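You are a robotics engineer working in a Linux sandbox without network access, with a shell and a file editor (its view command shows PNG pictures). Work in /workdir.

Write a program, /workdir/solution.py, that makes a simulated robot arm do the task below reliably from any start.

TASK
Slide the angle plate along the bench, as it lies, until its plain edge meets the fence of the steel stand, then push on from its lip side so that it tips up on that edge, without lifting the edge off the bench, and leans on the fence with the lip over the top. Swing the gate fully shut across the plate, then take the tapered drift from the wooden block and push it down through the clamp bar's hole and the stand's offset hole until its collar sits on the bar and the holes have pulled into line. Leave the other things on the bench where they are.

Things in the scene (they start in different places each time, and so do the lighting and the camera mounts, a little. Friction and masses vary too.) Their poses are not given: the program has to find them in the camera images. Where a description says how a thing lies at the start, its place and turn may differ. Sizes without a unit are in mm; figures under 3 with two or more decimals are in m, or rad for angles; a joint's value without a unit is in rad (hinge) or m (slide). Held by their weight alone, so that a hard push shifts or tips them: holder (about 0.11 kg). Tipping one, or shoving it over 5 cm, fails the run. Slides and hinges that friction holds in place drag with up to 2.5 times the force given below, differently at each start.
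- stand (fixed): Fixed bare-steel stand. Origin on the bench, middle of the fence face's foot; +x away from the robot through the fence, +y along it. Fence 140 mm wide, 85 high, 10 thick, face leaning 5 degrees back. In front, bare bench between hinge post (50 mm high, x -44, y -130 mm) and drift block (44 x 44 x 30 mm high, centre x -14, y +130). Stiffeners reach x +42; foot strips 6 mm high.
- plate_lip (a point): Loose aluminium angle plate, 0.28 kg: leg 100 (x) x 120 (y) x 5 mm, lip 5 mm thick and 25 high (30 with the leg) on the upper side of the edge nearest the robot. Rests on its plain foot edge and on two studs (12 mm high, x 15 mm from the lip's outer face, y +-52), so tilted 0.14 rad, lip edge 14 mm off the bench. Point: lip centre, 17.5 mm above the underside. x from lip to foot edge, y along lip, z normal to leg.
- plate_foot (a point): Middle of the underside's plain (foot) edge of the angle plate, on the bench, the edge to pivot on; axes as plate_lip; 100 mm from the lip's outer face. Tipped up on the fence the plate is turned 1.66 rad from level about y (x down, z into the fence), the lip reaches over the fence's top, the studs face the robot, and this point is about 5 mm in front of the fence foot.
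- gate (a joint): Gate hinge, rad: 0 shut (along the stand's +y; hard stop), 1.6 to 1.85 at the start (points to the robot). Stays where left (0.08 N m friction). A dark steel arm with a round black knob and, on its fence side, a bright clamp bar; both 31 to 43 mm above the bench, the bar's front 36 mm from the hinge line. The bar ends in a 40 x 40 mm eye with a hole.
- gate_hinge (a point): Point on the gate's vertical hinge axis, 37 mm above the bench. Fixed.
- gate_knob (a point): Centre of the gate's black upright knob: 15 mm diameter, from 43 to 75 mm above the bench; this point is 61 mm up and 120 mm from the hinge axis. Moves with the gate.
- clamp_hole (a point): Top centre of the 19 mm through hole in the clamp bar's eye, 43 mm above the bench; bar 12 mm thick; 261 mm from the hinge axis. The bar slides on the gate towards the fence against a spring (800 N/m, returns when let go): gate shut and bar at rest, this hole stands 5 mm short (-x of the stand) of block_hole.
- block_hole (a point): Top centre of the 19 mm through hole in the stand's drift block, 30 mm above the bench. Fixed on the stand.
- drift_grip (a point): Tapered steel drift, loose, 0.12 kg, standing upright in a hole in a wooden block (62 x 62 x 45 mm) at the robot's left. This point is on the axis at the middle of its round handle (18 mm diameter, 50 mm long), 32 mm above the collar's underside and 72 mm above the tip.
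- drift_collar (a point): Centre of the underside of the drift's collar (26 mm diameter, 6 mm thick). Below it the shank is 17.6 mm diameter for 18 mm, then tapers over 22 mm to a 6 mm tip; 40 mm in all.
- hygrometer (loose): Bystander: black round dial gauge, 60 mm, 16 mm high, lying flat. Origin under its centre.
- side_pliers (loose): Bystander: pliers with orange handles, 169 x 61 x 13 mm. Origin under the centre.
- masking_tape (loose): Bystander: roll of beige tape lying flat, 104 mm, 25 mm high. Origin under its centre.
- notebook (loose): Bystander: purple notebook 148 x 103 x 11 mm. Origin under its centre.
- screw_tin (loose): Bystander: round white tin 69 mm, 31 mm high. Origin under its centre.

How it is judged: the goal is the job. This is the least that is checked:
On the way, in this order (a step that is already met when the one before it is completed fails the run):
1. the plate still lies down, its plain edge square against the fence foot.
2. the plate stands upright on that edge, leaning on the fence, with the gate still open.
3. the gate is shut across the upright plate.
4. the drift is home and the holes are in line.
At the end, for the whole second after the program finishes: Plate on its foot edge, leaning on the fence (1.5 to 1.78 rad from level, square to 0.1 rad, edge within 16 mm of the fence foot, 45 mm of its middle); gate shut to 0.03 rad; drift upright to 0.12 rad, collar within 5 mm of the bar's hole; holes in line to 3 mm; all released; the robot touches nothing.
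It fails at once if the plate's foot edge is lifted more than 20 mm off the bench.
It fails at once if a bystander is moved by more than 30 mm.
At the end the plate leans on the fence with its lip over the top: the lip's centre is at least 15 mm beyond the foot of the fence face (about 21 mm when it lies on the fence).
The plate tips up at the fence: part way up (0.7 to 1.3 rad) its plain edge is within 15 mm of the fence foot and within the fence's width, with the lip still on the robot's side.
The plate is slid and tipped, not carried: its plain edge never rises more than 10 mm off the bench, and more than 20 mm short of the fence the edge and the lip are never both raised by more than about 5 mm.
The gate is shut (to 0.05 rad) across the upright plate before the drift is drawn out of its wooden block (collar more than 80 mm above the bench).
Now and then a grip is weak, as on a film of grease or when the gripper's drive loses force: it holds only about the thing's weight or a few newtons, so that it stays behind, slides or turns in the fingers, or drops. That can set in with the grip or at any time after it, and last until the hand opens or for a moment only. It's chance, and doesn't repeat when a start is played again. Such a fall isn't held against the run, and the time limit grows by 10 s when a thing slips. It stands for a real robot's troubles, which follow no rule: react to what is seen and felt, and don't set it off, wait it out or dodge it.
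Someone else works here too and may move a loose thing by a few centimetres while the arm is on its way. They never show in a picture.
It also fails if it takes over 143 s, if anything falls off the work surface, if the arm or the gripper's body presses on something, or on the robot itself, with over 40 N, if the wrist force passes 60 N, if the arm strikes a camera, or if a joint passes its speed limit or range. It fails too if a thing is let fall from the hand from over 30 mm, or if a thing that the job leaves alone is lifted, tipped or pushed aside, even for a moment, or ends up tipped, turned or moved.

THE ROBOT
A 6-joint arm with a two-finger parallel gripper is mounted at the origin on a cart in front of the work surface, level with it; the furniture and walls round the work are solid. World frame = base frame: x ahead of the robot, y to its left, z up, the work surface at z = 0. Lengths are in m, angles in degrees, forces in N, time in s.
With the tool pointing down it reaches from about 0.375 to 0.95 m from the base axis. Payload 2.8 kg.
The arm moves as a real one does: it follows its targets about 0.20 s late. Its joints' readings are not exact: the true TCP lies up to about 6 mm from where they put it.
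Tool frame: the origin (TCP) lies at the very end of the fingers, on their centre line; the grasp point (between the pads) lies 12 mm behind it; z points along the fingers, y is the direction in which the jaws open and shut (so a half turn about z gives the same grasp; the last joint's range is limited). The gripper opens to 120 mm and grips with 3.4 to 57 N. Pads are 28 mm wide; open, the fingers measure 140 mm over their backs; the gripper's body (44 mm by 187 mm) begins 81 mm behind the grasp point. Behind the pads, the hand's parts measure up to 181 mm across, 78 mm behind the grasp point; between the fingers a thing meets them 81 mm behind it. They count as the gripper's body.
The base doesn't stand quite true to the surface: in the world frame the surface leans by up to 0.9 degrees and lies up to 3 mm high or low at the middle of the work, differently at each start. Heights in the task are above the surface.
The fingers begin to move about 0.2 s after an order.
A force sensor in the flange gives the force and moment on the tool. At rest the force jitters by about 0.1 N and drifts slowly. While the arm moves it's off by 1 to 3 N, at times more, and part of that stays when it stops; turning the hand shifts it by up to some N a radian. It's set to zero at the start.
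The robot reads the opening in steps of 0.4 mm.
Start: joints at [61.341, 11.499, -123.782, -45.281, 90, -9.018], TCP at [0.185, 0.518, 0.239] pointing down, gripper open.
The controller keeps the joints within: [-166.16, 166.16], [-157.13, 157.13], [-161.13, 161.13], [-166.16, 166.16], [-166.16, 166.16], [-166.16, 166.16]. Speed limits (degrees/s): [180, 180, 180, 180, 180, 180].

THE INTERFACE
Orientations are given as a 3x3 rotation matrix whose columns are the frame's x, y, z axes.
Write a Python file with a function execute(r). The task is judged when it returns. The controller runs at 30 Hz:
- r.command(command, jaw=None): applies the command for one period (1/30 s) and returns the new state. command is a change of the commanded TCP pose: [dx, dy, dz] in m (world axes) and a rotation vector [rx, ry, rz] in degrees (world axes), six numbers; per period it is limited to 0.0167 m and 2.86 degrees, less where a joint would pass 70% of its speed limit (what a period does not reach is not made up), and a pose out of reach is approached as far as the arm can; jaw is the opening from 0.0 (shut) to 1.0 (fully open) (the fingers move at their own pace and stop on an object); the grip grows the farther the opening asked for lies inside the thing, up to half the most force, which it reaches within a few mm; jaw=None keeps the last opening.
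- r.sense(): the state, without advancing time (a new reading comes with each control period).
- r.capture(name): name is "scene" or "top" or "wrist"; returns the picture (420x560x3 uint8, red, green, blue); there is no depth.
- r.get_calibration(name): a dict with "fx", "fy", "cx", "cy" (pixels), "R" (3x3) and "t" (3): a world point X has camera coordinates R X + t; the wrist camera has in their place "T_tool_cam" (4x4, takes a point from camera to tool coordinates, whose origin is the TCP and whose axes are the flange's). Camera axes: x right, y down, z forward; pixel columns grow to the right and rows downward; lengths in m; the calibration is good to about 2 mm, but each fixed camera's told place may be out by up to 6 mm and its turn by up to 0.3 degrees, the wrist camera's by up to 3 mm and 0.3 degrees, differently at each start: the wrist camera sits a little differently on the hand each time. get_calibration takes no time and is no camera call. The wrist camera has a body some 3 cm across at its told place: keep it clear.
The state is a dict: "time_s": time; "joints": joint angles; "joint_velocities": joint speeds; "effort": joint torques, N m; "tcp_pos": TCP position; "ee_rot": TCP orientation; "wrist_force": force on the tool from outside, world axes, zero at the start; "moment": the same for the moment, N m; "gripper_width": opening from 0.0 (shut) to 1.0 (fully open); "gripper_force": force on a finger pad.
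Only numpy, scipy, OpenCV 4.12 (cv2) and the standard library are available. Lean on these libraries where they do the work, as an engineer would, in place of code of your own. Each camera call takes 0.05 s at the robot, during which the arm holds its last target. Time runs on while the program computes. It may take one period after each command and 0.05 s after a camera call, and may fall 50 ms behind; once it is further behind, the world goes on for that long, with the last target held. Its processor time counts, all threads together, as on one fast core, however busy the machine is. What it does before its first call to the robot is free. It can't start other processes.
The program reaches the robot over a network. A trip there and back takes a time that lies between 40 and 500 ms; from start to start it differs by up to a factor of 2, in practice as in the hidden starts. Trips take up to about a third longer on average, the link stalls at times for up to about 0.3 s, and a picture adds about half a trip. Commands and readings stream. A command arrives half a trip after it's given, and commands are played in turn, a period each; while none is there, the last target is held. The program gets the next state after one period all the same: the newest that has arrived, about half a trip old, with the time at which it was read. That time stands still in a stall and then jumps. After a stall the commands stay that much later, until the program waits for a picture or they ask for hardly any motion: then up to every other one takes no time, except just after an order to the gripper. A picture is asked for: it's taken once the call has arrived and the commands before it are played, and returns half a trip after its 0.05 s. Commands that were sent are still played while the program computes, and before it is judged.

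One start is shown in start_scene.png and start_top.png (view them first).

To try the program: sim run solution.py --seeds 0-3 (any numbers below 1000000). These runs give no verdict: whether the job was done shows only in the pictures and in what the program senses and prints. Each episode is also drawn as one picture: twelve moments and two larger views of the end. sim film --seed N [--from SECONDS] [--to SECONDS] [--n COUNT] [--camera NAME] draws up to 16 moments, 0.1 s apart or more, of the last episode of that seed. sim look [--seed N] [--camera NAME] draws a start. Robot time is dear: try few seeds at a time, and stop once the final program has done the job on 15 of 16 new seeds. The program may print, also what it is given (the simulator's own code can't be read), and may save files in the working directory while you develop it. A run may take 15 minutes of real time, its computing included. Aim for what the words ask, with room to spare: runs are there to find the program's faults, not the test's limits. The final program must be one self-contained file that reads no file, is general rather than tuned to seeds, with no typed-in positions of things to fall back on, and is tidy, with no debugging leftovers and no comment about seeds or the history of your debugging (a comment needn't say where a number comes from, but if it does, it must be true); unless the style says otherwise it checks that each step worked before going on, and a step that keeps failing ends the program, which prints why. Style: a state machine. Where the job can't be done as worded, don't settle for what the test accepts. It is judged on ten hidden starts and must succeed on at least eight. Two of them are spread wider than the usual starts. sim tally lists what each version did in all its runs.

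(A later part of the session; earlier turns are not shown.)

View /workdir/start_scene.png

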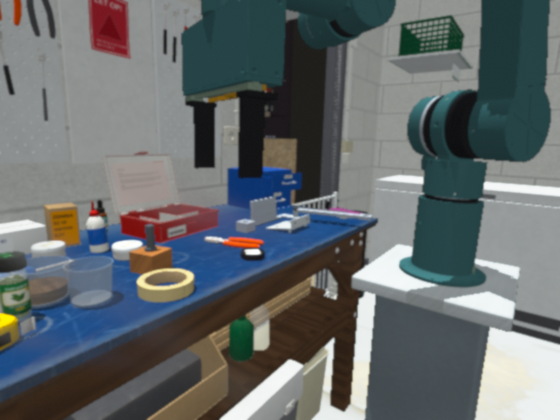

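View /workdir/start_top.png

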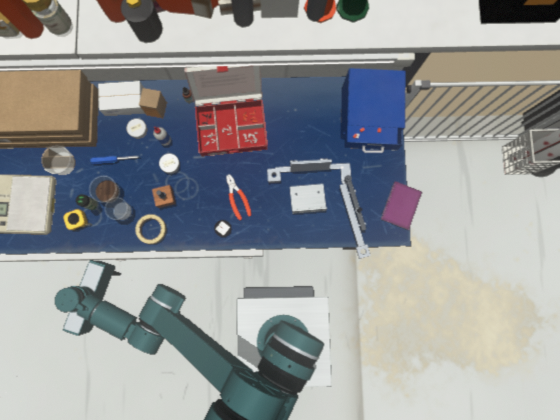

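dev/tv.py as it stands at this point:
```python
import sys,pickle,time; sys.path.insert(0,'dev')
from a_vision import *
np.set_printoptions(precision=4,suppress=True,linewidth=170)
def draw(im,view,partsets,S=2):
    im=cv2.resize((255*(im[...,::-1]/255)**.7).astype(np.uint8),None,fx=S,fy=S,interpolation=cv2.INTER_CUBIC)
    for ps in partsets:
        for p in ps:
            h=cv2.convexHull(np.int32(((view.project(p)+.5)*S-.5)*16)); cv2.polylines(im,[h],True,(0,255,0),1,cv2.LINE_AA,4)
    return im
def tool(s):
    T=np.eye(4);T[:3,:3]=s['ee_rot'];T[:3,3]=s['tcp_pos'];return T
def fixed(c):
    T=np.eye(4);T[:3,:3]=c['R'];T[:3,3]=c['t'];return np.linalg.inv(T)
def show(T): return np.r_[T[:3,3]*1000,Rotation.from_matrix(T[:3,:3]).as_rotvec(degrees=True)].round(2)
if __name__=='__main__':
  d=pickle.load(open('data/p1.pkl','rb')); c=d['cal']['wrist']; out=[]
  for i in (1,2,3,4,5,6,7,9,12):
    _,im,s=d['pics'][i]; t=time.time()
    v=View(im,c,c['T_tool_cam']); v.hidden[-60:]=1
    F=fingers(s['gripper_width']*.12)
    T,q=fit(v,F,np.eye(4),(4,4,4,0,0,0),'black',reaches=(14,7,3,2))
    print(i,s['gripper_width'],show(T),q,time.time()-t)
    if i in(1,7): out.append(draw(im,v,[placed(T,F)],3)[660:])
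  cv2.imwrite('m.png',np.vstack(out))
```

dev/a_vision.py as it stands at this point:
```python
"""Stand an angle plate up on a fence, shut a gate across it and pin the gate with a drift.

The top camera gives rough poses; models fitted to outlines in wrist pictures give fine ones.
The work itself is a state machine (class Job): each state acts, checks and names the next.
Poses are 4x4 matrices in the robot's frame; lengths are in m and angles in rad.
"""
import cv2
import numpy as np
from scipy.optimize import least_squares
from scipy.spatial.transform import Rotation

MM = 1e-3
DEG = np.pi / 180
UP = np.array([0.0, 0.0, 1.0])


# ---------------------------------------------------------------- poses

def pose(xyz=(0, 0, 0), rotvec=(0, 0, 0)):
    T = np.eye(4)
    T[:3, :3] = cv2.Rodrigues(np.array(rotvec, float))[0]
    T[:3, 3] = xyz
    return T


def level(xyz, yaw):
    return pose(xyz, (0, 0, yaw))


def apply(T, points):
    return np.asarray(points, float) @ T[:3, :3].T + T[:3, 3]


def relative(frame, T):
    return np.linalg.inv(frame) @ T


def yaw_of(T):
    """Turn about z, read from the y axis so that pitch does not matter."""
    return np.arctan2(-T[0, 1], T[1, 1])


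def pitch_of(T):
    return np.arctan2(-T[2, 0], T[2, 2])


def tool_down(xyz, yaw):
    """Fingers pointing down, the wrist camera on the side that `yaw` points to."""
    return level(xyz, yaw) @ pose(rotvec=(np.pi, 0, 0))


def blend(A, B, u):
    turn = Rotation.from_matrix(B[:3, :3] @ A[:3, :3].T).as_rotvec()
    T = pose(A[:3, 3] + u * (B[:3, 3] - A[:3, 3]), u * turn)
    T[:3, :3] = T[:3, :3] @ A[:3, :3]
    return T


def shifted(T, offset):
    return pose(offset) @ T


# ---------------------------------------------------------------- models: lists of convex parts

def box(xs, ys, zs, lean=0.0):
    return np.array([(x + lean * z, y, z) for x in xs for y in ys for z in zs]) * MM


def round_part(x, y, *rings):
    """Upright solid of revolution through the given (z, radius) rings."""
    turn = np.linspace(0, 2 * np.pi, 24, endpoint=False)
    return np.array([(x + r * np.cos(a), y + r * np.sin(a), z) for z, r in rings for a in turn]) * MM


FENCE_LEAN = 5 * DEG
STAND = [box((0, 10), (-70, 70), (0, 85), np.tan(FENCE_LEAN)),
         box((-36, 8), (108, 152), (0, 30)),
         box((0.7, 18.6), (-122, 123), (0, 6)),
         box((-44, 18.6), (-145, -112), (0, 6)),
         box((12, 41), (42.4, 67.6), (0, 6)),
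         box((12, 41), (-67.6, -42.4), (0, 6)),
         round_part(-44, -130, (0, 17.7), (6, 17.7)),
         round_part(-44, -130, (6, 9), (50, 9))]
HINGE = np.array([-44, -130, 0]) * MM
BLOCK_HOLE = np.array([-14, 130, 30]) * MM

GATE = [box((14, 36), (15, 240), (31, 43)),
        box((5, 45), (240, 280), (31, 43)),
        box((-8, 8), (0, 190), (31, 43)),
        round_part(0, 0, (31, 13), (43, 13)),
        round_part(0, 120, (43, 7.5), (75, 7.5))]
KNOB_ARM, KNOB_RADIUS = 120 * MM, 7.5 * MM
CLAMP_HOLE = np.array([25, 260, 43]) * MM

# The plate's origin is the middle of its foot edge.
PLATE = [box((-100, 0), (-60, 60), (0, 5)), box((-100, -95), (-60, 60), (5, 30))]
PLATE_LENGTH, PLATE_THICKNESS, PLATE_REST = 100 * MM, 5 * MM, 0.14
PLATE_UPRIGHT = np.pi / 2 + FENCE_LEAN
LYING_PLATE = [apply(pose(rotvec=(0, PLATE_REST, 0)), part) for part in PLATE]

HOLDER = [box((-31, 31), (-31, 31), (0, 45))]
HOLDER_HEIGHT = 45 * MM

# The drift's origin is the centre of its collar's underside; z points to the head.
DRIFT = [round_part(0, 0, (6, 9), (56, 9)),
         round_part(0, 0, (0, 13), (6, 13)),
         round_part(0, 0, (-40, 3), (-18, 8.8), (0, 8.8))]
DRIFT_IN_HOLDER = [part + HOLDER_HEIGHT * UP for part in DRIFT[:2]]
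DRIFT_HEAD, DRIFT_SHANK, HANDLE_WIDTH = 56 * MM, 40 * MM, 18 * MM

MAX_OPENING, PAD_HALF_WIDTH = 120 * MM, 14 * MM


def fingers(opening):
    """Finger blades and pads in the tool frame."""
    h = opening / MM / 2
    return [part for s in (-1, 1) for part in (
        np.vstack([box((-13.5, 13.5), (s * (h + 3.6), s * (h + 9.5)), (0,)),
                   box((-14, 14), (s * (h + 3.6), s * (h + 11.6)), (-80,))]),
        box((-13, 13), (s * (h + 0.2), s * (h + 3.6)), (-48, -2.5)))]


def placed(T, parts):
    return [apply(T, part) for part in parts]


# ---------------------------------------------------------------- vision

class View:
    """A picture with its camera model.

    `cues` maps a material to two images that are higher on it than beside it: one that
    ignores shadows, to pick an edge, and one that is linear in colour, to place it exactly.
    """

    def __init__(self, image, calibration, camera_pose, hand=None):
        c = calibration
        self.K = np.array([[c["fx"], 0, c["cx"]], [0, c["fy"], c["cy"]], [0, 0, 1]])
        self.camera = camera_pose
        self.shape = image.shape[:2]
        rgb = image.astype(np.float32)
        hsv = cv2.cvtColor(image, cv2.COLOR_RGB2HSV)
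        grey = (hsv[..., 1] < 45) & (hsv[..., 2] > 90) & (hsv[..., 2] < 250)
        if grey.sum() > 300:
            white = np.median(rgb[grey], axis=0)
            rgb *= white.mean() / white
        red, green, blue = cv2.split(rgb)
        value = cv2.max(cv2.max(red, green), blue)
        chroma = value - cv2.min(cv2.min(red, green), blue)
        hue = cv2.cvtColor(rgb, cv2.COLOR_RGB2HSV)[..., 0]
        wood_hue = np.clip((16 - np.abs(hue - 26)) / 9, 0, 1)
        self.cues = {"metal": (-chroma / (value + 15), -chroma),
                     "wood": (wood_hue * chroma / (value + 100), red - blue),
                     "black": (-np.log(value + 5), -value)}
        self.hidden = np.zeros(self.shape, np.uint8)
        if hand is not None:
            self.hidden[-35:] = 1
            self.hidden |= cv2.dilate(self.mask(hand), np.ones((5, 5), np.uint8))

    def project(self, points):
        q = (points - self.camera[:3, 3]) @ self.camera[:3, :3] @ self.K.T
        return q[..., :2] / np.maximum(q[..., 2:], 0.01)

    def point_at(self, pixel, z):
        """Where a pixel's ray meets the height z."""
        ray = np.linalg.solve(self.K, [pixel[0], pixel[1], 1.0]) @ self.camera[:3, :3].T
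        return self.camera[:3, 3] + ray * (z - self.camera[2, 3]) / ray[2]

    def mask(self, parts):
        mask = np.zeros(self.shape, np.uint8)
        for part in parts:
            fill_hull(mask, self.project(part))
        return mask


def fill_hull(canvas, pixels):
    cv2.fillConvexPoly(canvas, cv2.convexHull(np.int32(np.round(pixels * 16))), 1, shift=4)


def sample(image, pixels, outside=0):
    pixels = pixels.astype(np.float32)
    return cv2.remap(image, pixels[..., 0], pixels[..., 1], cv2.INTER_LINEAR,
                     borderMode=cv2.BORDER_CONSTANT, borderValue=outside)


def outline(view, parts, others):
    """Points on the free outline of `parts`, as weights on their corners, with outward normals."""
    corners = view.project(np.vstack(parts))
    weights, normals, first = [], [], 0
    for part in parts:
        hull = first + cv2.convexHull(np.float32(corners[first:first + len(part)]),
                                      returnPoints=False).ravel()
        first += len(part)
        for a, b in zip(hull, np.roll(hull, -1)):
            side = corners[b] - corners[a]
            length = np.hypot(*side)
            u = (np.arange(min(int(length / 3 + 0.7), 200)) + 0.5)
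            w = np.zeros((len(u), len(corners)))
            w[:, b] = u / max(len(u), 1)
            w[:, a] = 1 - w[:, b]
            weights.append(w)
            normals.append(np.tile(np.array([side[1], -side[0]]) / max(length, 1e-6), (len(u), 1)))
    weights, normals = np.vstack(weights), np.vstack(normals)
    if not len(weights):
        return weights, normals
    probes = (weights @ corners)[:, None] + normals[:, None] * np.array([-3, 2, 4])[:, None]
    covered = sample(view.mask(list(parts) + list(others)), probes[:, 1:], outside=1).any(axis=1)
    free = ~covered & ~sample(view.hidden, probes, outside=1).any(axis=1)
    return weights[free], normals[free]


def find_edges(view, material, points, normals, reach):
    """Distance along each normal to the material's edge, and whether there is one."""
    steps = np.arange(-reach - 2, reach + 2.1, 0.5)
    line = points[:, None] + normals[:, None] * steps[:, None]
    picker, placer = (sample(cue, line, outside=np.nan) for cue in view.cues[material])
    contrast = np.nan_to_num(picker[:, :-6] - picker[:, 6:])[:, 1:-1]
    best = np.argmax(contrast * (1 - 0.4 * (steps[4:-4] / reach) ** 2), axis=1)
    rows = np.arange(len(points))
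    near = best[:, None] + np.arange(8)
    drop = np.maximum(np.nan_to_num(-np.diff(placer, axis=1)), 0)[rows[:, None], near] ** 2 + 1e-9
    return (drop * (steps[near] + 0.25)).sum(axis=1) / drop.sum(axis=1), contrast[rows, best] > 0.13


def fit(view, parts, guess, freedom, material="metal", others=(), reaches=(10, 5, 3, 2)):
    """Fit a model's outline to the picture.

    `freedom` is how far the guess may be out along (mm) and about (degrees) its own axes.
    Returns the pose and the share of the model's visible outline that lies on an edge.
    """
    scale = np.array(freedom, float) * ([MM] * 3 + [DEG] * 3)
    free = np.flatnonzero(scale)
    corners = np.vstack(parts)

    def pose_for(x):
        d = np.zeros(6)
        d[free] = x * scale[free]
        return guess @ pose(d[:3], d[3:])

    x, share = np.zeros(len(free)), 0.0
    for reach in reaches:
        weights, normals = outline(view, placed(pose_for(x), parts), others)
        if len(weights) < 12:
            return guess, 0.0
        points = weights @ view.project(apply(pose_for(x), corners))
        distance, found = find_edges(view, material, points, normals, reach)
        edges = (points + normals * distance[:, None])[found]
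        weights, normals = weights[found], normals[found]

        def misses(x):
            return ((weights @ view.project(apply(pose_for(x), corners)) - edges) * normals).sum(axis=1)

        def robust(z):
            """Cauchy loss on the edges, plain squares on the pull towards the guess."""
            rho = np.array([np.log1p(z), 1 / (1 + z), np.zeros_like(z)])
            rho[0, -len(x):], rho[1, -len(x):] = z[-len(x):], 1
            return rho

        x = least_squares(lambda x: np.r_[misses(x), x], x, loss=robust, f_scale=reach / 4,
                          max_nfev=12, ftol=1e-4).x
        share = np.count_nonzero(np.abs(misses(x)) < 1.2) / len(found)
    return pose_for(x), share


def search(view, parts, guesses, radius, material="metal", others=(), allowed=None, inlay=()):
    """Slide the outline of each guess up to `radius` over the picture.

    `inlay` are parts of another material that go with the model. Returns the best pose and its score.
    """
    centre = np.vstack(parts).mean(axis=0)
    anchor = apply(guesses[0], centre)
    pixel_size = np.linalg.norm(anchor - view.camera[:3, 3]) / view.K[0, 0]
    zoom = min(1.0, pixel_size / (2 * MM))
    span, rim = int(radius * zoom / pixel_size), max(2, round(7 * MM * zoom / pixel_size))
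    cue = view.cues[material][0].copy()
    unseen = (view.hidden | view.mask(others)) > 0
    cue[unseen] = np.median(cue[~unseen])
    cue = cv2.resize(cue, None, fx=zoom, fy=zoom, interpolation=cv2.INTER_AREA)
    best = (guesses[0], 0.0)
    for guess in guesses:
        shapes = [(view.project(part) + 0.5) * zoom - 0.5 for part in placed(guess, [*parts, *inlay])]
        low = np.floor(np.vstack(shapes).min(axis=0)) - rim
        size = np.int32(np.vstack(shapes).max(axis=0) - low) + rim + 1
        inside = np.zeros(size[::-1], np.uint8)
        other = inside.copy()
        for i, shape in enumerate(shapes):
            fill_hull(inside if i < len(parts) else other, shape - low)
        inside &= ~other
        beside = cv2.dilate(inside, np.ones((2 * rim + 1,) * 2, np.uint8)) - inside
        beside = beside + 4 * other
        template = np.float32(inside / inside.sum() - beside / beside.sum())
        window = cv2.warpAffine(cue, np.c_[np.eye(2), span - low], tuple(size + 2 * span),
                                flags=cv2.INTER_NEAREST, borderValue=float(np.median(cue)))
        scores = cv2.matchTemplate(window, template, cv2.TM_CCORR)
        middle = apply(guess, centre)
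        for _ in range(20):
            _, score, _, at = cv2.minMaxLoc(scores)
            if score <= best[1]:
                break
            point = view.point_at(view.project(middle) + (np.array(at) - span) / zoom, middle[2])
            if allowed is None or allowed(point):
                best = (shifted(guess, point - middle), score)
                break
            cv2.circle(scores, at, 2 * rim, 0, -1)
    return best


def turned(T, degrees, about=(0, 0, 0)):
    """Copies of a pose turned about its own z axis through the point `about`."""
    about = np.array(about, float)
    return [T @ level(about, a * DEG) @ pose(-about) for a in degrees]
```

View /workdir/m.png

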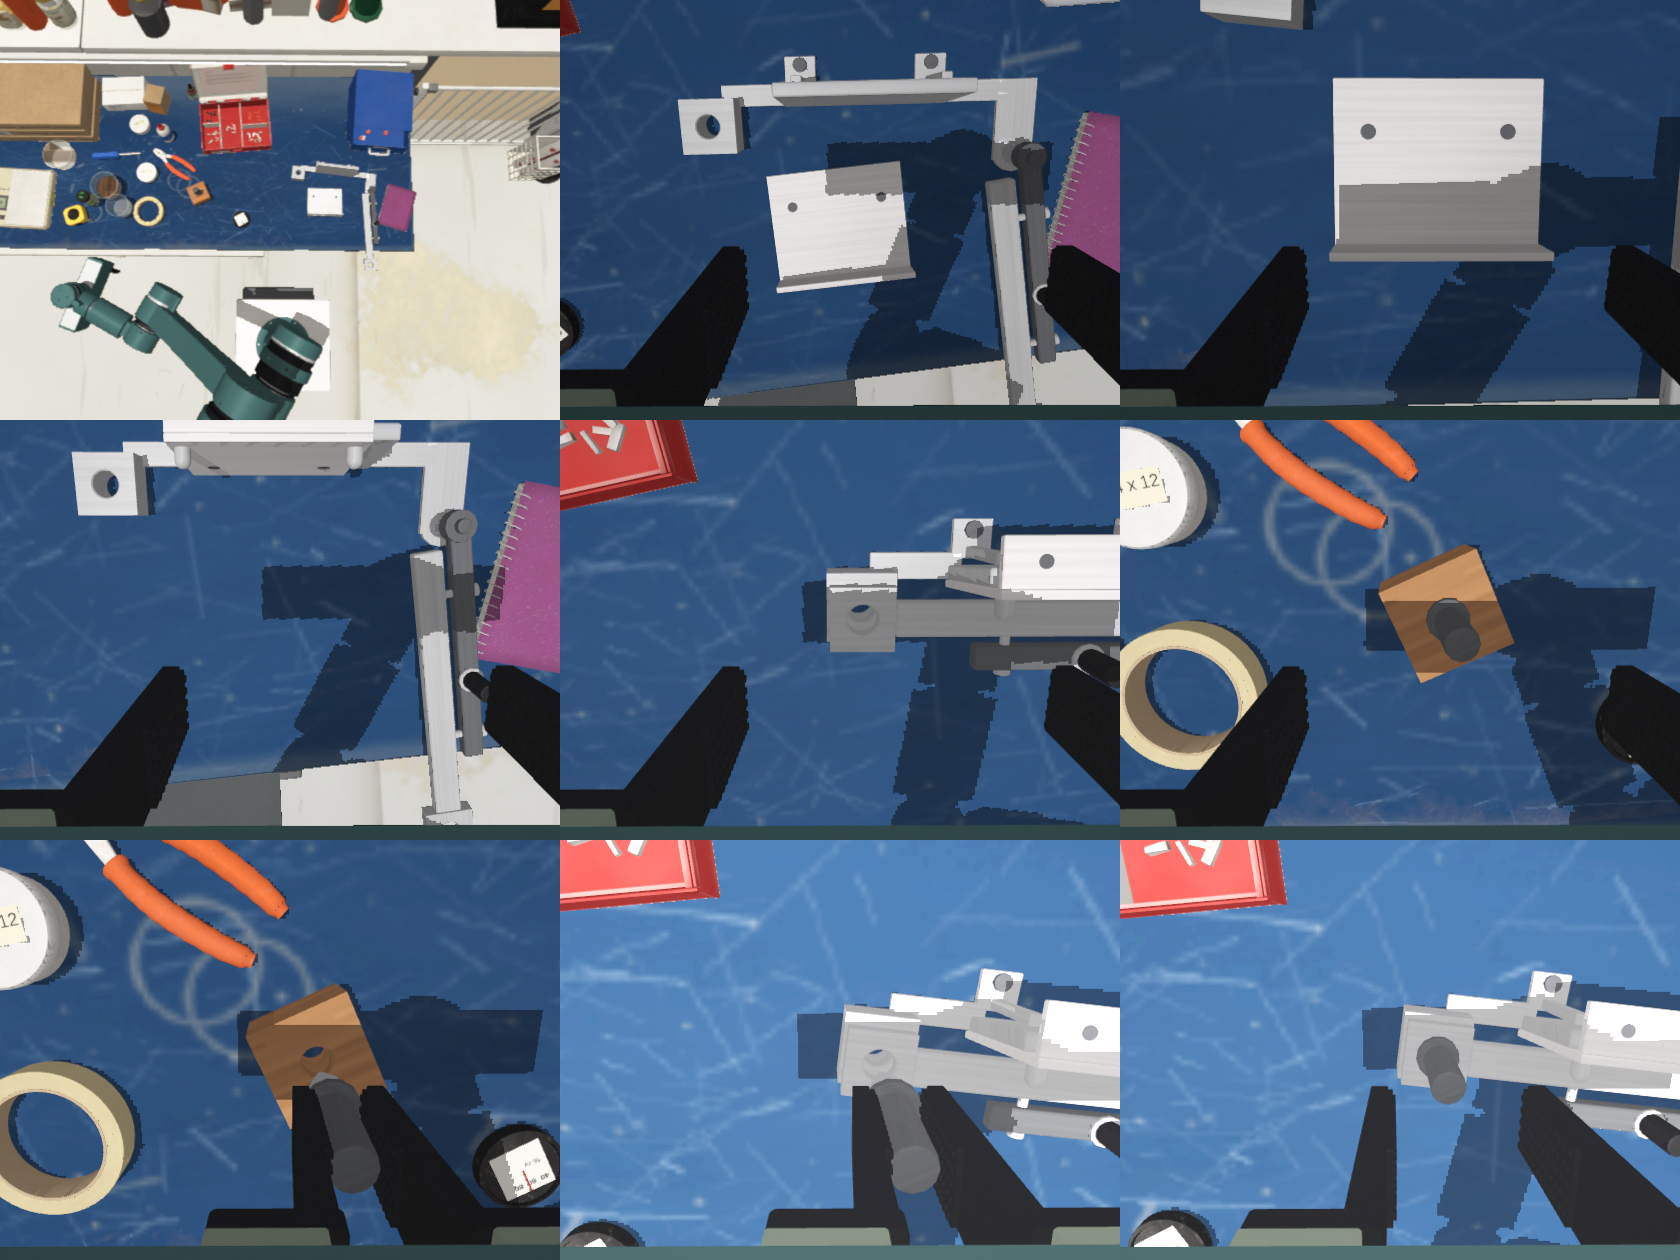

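```bash
cd /workdir; python3 - <<'E'
s=open('dev/a_vision.py').read()
a=s.index("def find_edges"); b=s.index("def fit(")
s=s[:a]+'''def find_edges(view, material, points, normals, reach):
    """Distance along each normal to the material's edge, and whether there is one.

    With no material, any change of colour is an edge.
    """
    steps = np.arange(-reach - 2, reach + 2.1, 0.5)
    line = points[:, None] + normals[:, None] * steps[:, None]
    if material:
        picker, placer = (sample(cue, line, np.nan) for cue in view.cues[material])
        contrast, drop = picker[:, :-6] - picker[:, 6:], -np.diff(placer, axis=1)
    else:
        colour = sample(view.rgb, line, np.nan)
        shade = np.log(colour + 10)
        contrast = np.minimum(0.4 * np.linalg.norm(shade[:, :-6] - shade[:, 6:], axis=2), 0.5)
        drop = np.linalg.norm(np.diff(colour, axis=1), axis=2)
    contrast = np.nan_to_num(contrast)[:, 1:-1]
    best = np.argmax(contrast * (1 - 0.4 * (steps[4:-4] / reach) ** 2), axis=1)
    rows = np.arange(len(points))
    near = best[:, None] + np.arange(8)
    drop = np.maximum(np.nan_to_num(drop), 0)[rows[:, None], near] ** 2 + 1e-9
    return (drop * (steps[near] + 0.25)).sum(axis=1) / drop.sum(axis=1), contrast[rows, best] > 0.13


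'''+s[b:]
s=s.replace("""        red, green, blue = cv2.split(rgb)
""","""        self.rgb = rgb
        red, green, blue = cv2.split(rgb)
""")
s=s.replace("""        self.hidden = np.zeros(self.shape, np.uint8)
        if hand is not None:
            self.hidden[-35:] = 1
            self.hidden |= cv2.dilate(self.mask(hand), np.ones((5, 5), np.uint8))
""","""        self.hidden = np.zeros(self.shape, np.uint8)
        if hand is not None:
            self.hidden[-HAND_ROWS:] = 1
            self.hidden |= cv2.dilate(self.mask(hand), np.ones((5, 5), np.uint8))
""")
s=s.replace("class View:","HAND_ROWS = 56            # the hand's body fills the bottom of a wrist picture\n\n\nclass View:")
s=s.replace("def search(",'''def best_fit(view, parts, guesses, *args, **options):
    """The best of the fits from several guesses; a nearly perfect one ends the search."""
    best = (guesses[0], 0.0)
    for guess in guesses:
        best = max(best, fit(view, parts, guess, *args, **options), key=lambda result: result[1])
        if best[1] > 0.88:
            break
    return best


def search(''')
s=s.replace("""LYING_PLATE =""","""STUDS = [round_part(-85, y, (-12, 2), (-9, 4.5), (0, 4.5)) for y in (-52, 52)]
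LYING_PLATE =""")
s=s.replace("""         round_part(-44, -130, (0, 17.7)""","""         box((8, 24), (47, 53), (0, 70)),
         box((8, 24), (-53, -47), (0, 70)),
         round_part(-44, -130, (0, 17.7)""") if 0 else s
open('dev/a_vision.py','w').write(s)
E
cat > dev/t2.py <<'E'
import sys; sys.path.insert(0,'dev')
from tv import *
d=pickle.load(open('data/run_446924.pkl','rb'));c=d['cal']['wrist'];ev=d['ev']
P=[(e[1],ev[i+1][1]) for i,e in enumerate(ev) if e[0]=='capture' and e[2]=='wrist']
M=pose((.0009,-.0015,.0004))@c['T_tool_cam']
def V(i,k=4):
    im,s=P[i];T=tool(s);return im,View(im,c,T@M,placed(T,fingers(s['gripper_width']*.12)[:k])),T
S=pose((.5847,-.1825,-.0009),np.radians((-.2,.3,-6.6)));out=[]
def crop(im,r,cc): return im[r*3:r*3+600,cc*3:cc*3+800]
im,v,T=V(2);U,q=fit(v,PLATE+STUDS,S@pose((-.005,.008,0),(0,PLATE_UPRIGHT,0)),(1,6,3,2,3,0),others=placed(S,STAND));print(show(relative(S,U)),q)
out.append(crop(draw(im,v,[placed(U,PLATE+STUDS)],3),0,140))
im,v,T=V(3);G=S@level(HINGE,0)
U2,q=fit(v,PLATE+STUDS,U,(1,6,3,2,3,0),others=placed(S,STAND)+placed(G,GATE));print(show(relative(S,U2)),q)
out.append(crop(draw(im,v,[placed(U2,PLATE+STUDS),placed(S,STAND),placed(G,GATE)],3),70,250))
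im,v,T=V(4);H=level((.5106,.2924,.0026),24.6*DEG)
D,q=fit(v,DRIFT[:2],H@pose((0,0,.045)),(2,2,2,0,0,0));print(show(relative(H,D)),q)
out.append(crop(draw(im,v,[placed(H,HOLDER),placed(D,DRIFT[:2])],3),100,200))
IH=relative(tool_down((0,0,.016),0),np.eye(4))
for i in(5,6):
    im,v,T=V(i,2)
    for dz,tl in((0,0),(5,0),(-5,0),(0,8),(10,0),(20,0)):
        t=time.time();D,q=fit(v,DRIFT,T@IH@pose((0,0,dz*MM),(0,tl*DEG,0)),(2,.5,5,0,5,0),None);print(i,dz,tl,show(relative(T@IH,D)),round(q,2),round(time.time()-t,2))
        if dz==tl==0:out.append(crop(draw(im,v,[placed(D,DRIFT)],3),190,200))
im,v,T=V(7)
for m in(None,'black'):
  for dz in(0,5,10):
    D0=S@pose(BLOCK_HOLE+(.0005,-.0013,.013));D,q=fit(v,DRIFT[:2],D0@pose((0,0,dz*MM)),(.5,.5,4,1,1,0),m);print(m,show(relative(D0,D)),q)
out.append(crop(draw(im,v,[placed(D,DRIFT[:2])],3),120,200))
cv2.imwrite('m.png',np.vstack([np.hstack(out[i:i+2]) for i in(0,2,4)]))
E
python3 dev/t2.py
```

View /workdir/m.png

```text
[-6.63  8.79  0.11  0.02 93.94 -0.02] 0.8955223880597015
[-5.24  7.43  0.17 -0.09 95.76  0.1 ] 0.9322033898305084
[-0.4  -0.38 41.56  0.    0.   -0.  ] 0.9861111111111112
5 0 0 [-1.81  0.25 -1.83  0.    0.85  0.  ] 0.92 0.06
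5 5 0 [-1.66  0.33 -1.49  0.    0.93  0.  ] 0.91 0.07
5 -5 0 [-1.95  0.17 -2.17 -0.    0.76  0.  ] 0.92 0.06
5 0 8 [-1.92  0.24 -1.75  0.    1.07 -0.  ] 0.86 0.09
5 10 0 [-1.54  0.42 -1.12 -0.    1.05  0.  ] 0.9 0.1
5 20 0 [-0.06  0.71  5.17  0.   -0.06  0.  ] 0.53 0.09
6 0 0 [-2.32  0.2  -1.6   0.    1.57  0.  ] 0.77 0.07
6 5 0 [-2.18  0.3  -1.23  0.    1.68  0.  ] 0.77 0.08
6 -5 0 [-2.45  0.11 -1.97  0.    1.46  0.  ] 0.78 0.07
6 0 8 [-2.35  0.19 -1.61  0.    1.64  0.  ] 0.77 0.09
6 10 0 [-2.02  0.41 -0.83  0.    1.78  0.  ] 0.77 0.08
6 20 0 [-0.51  0.51  7.59  0.    0.21  0.  ] 0.36 0.09
None [-0.74 -0.56  0.98  0.14  0.17 -0.  ] 1.0
None [-0.6  -0.46  2.05  0.02  0.45 -0.  ] 0.9864864864864865
None [-0.44 -0.36  3.18 -0.13  0.73  0.  ] 0.9594594594594594
black [-0.73 -0.56  0.92  0.14  0.14 -0.  ] 1.0
black [-0.6  -0.46  2.03  0.01  0.44 -0.  ] 0.9864864864864865
black [-0.44 -0.35  3.18 -0.14  0.73 -0.  ] 0.9594594594594594
```

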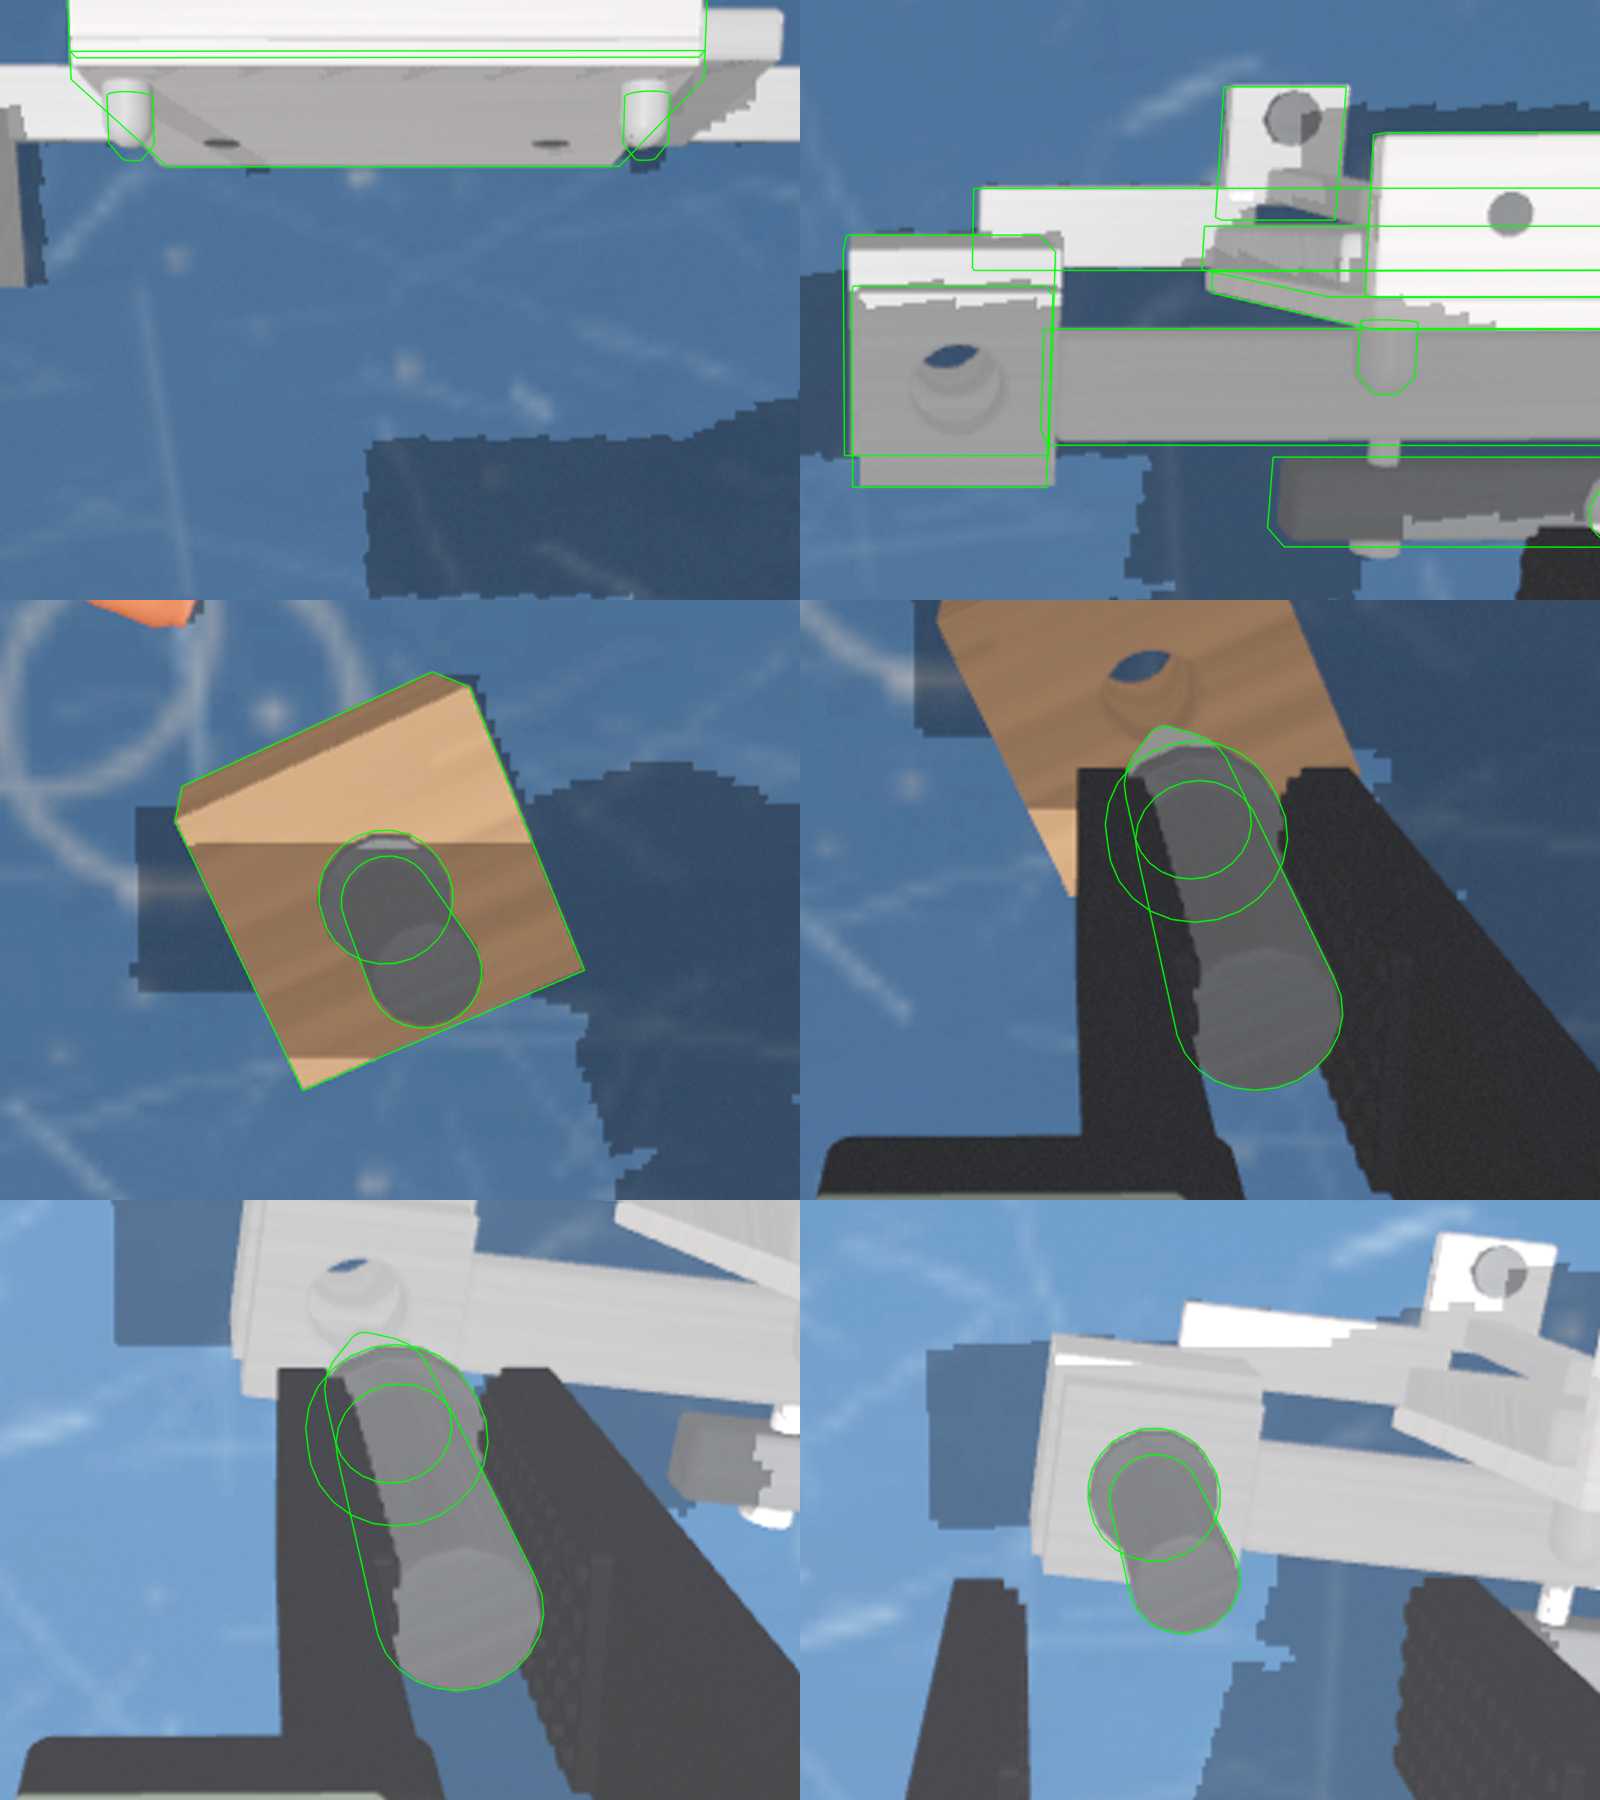

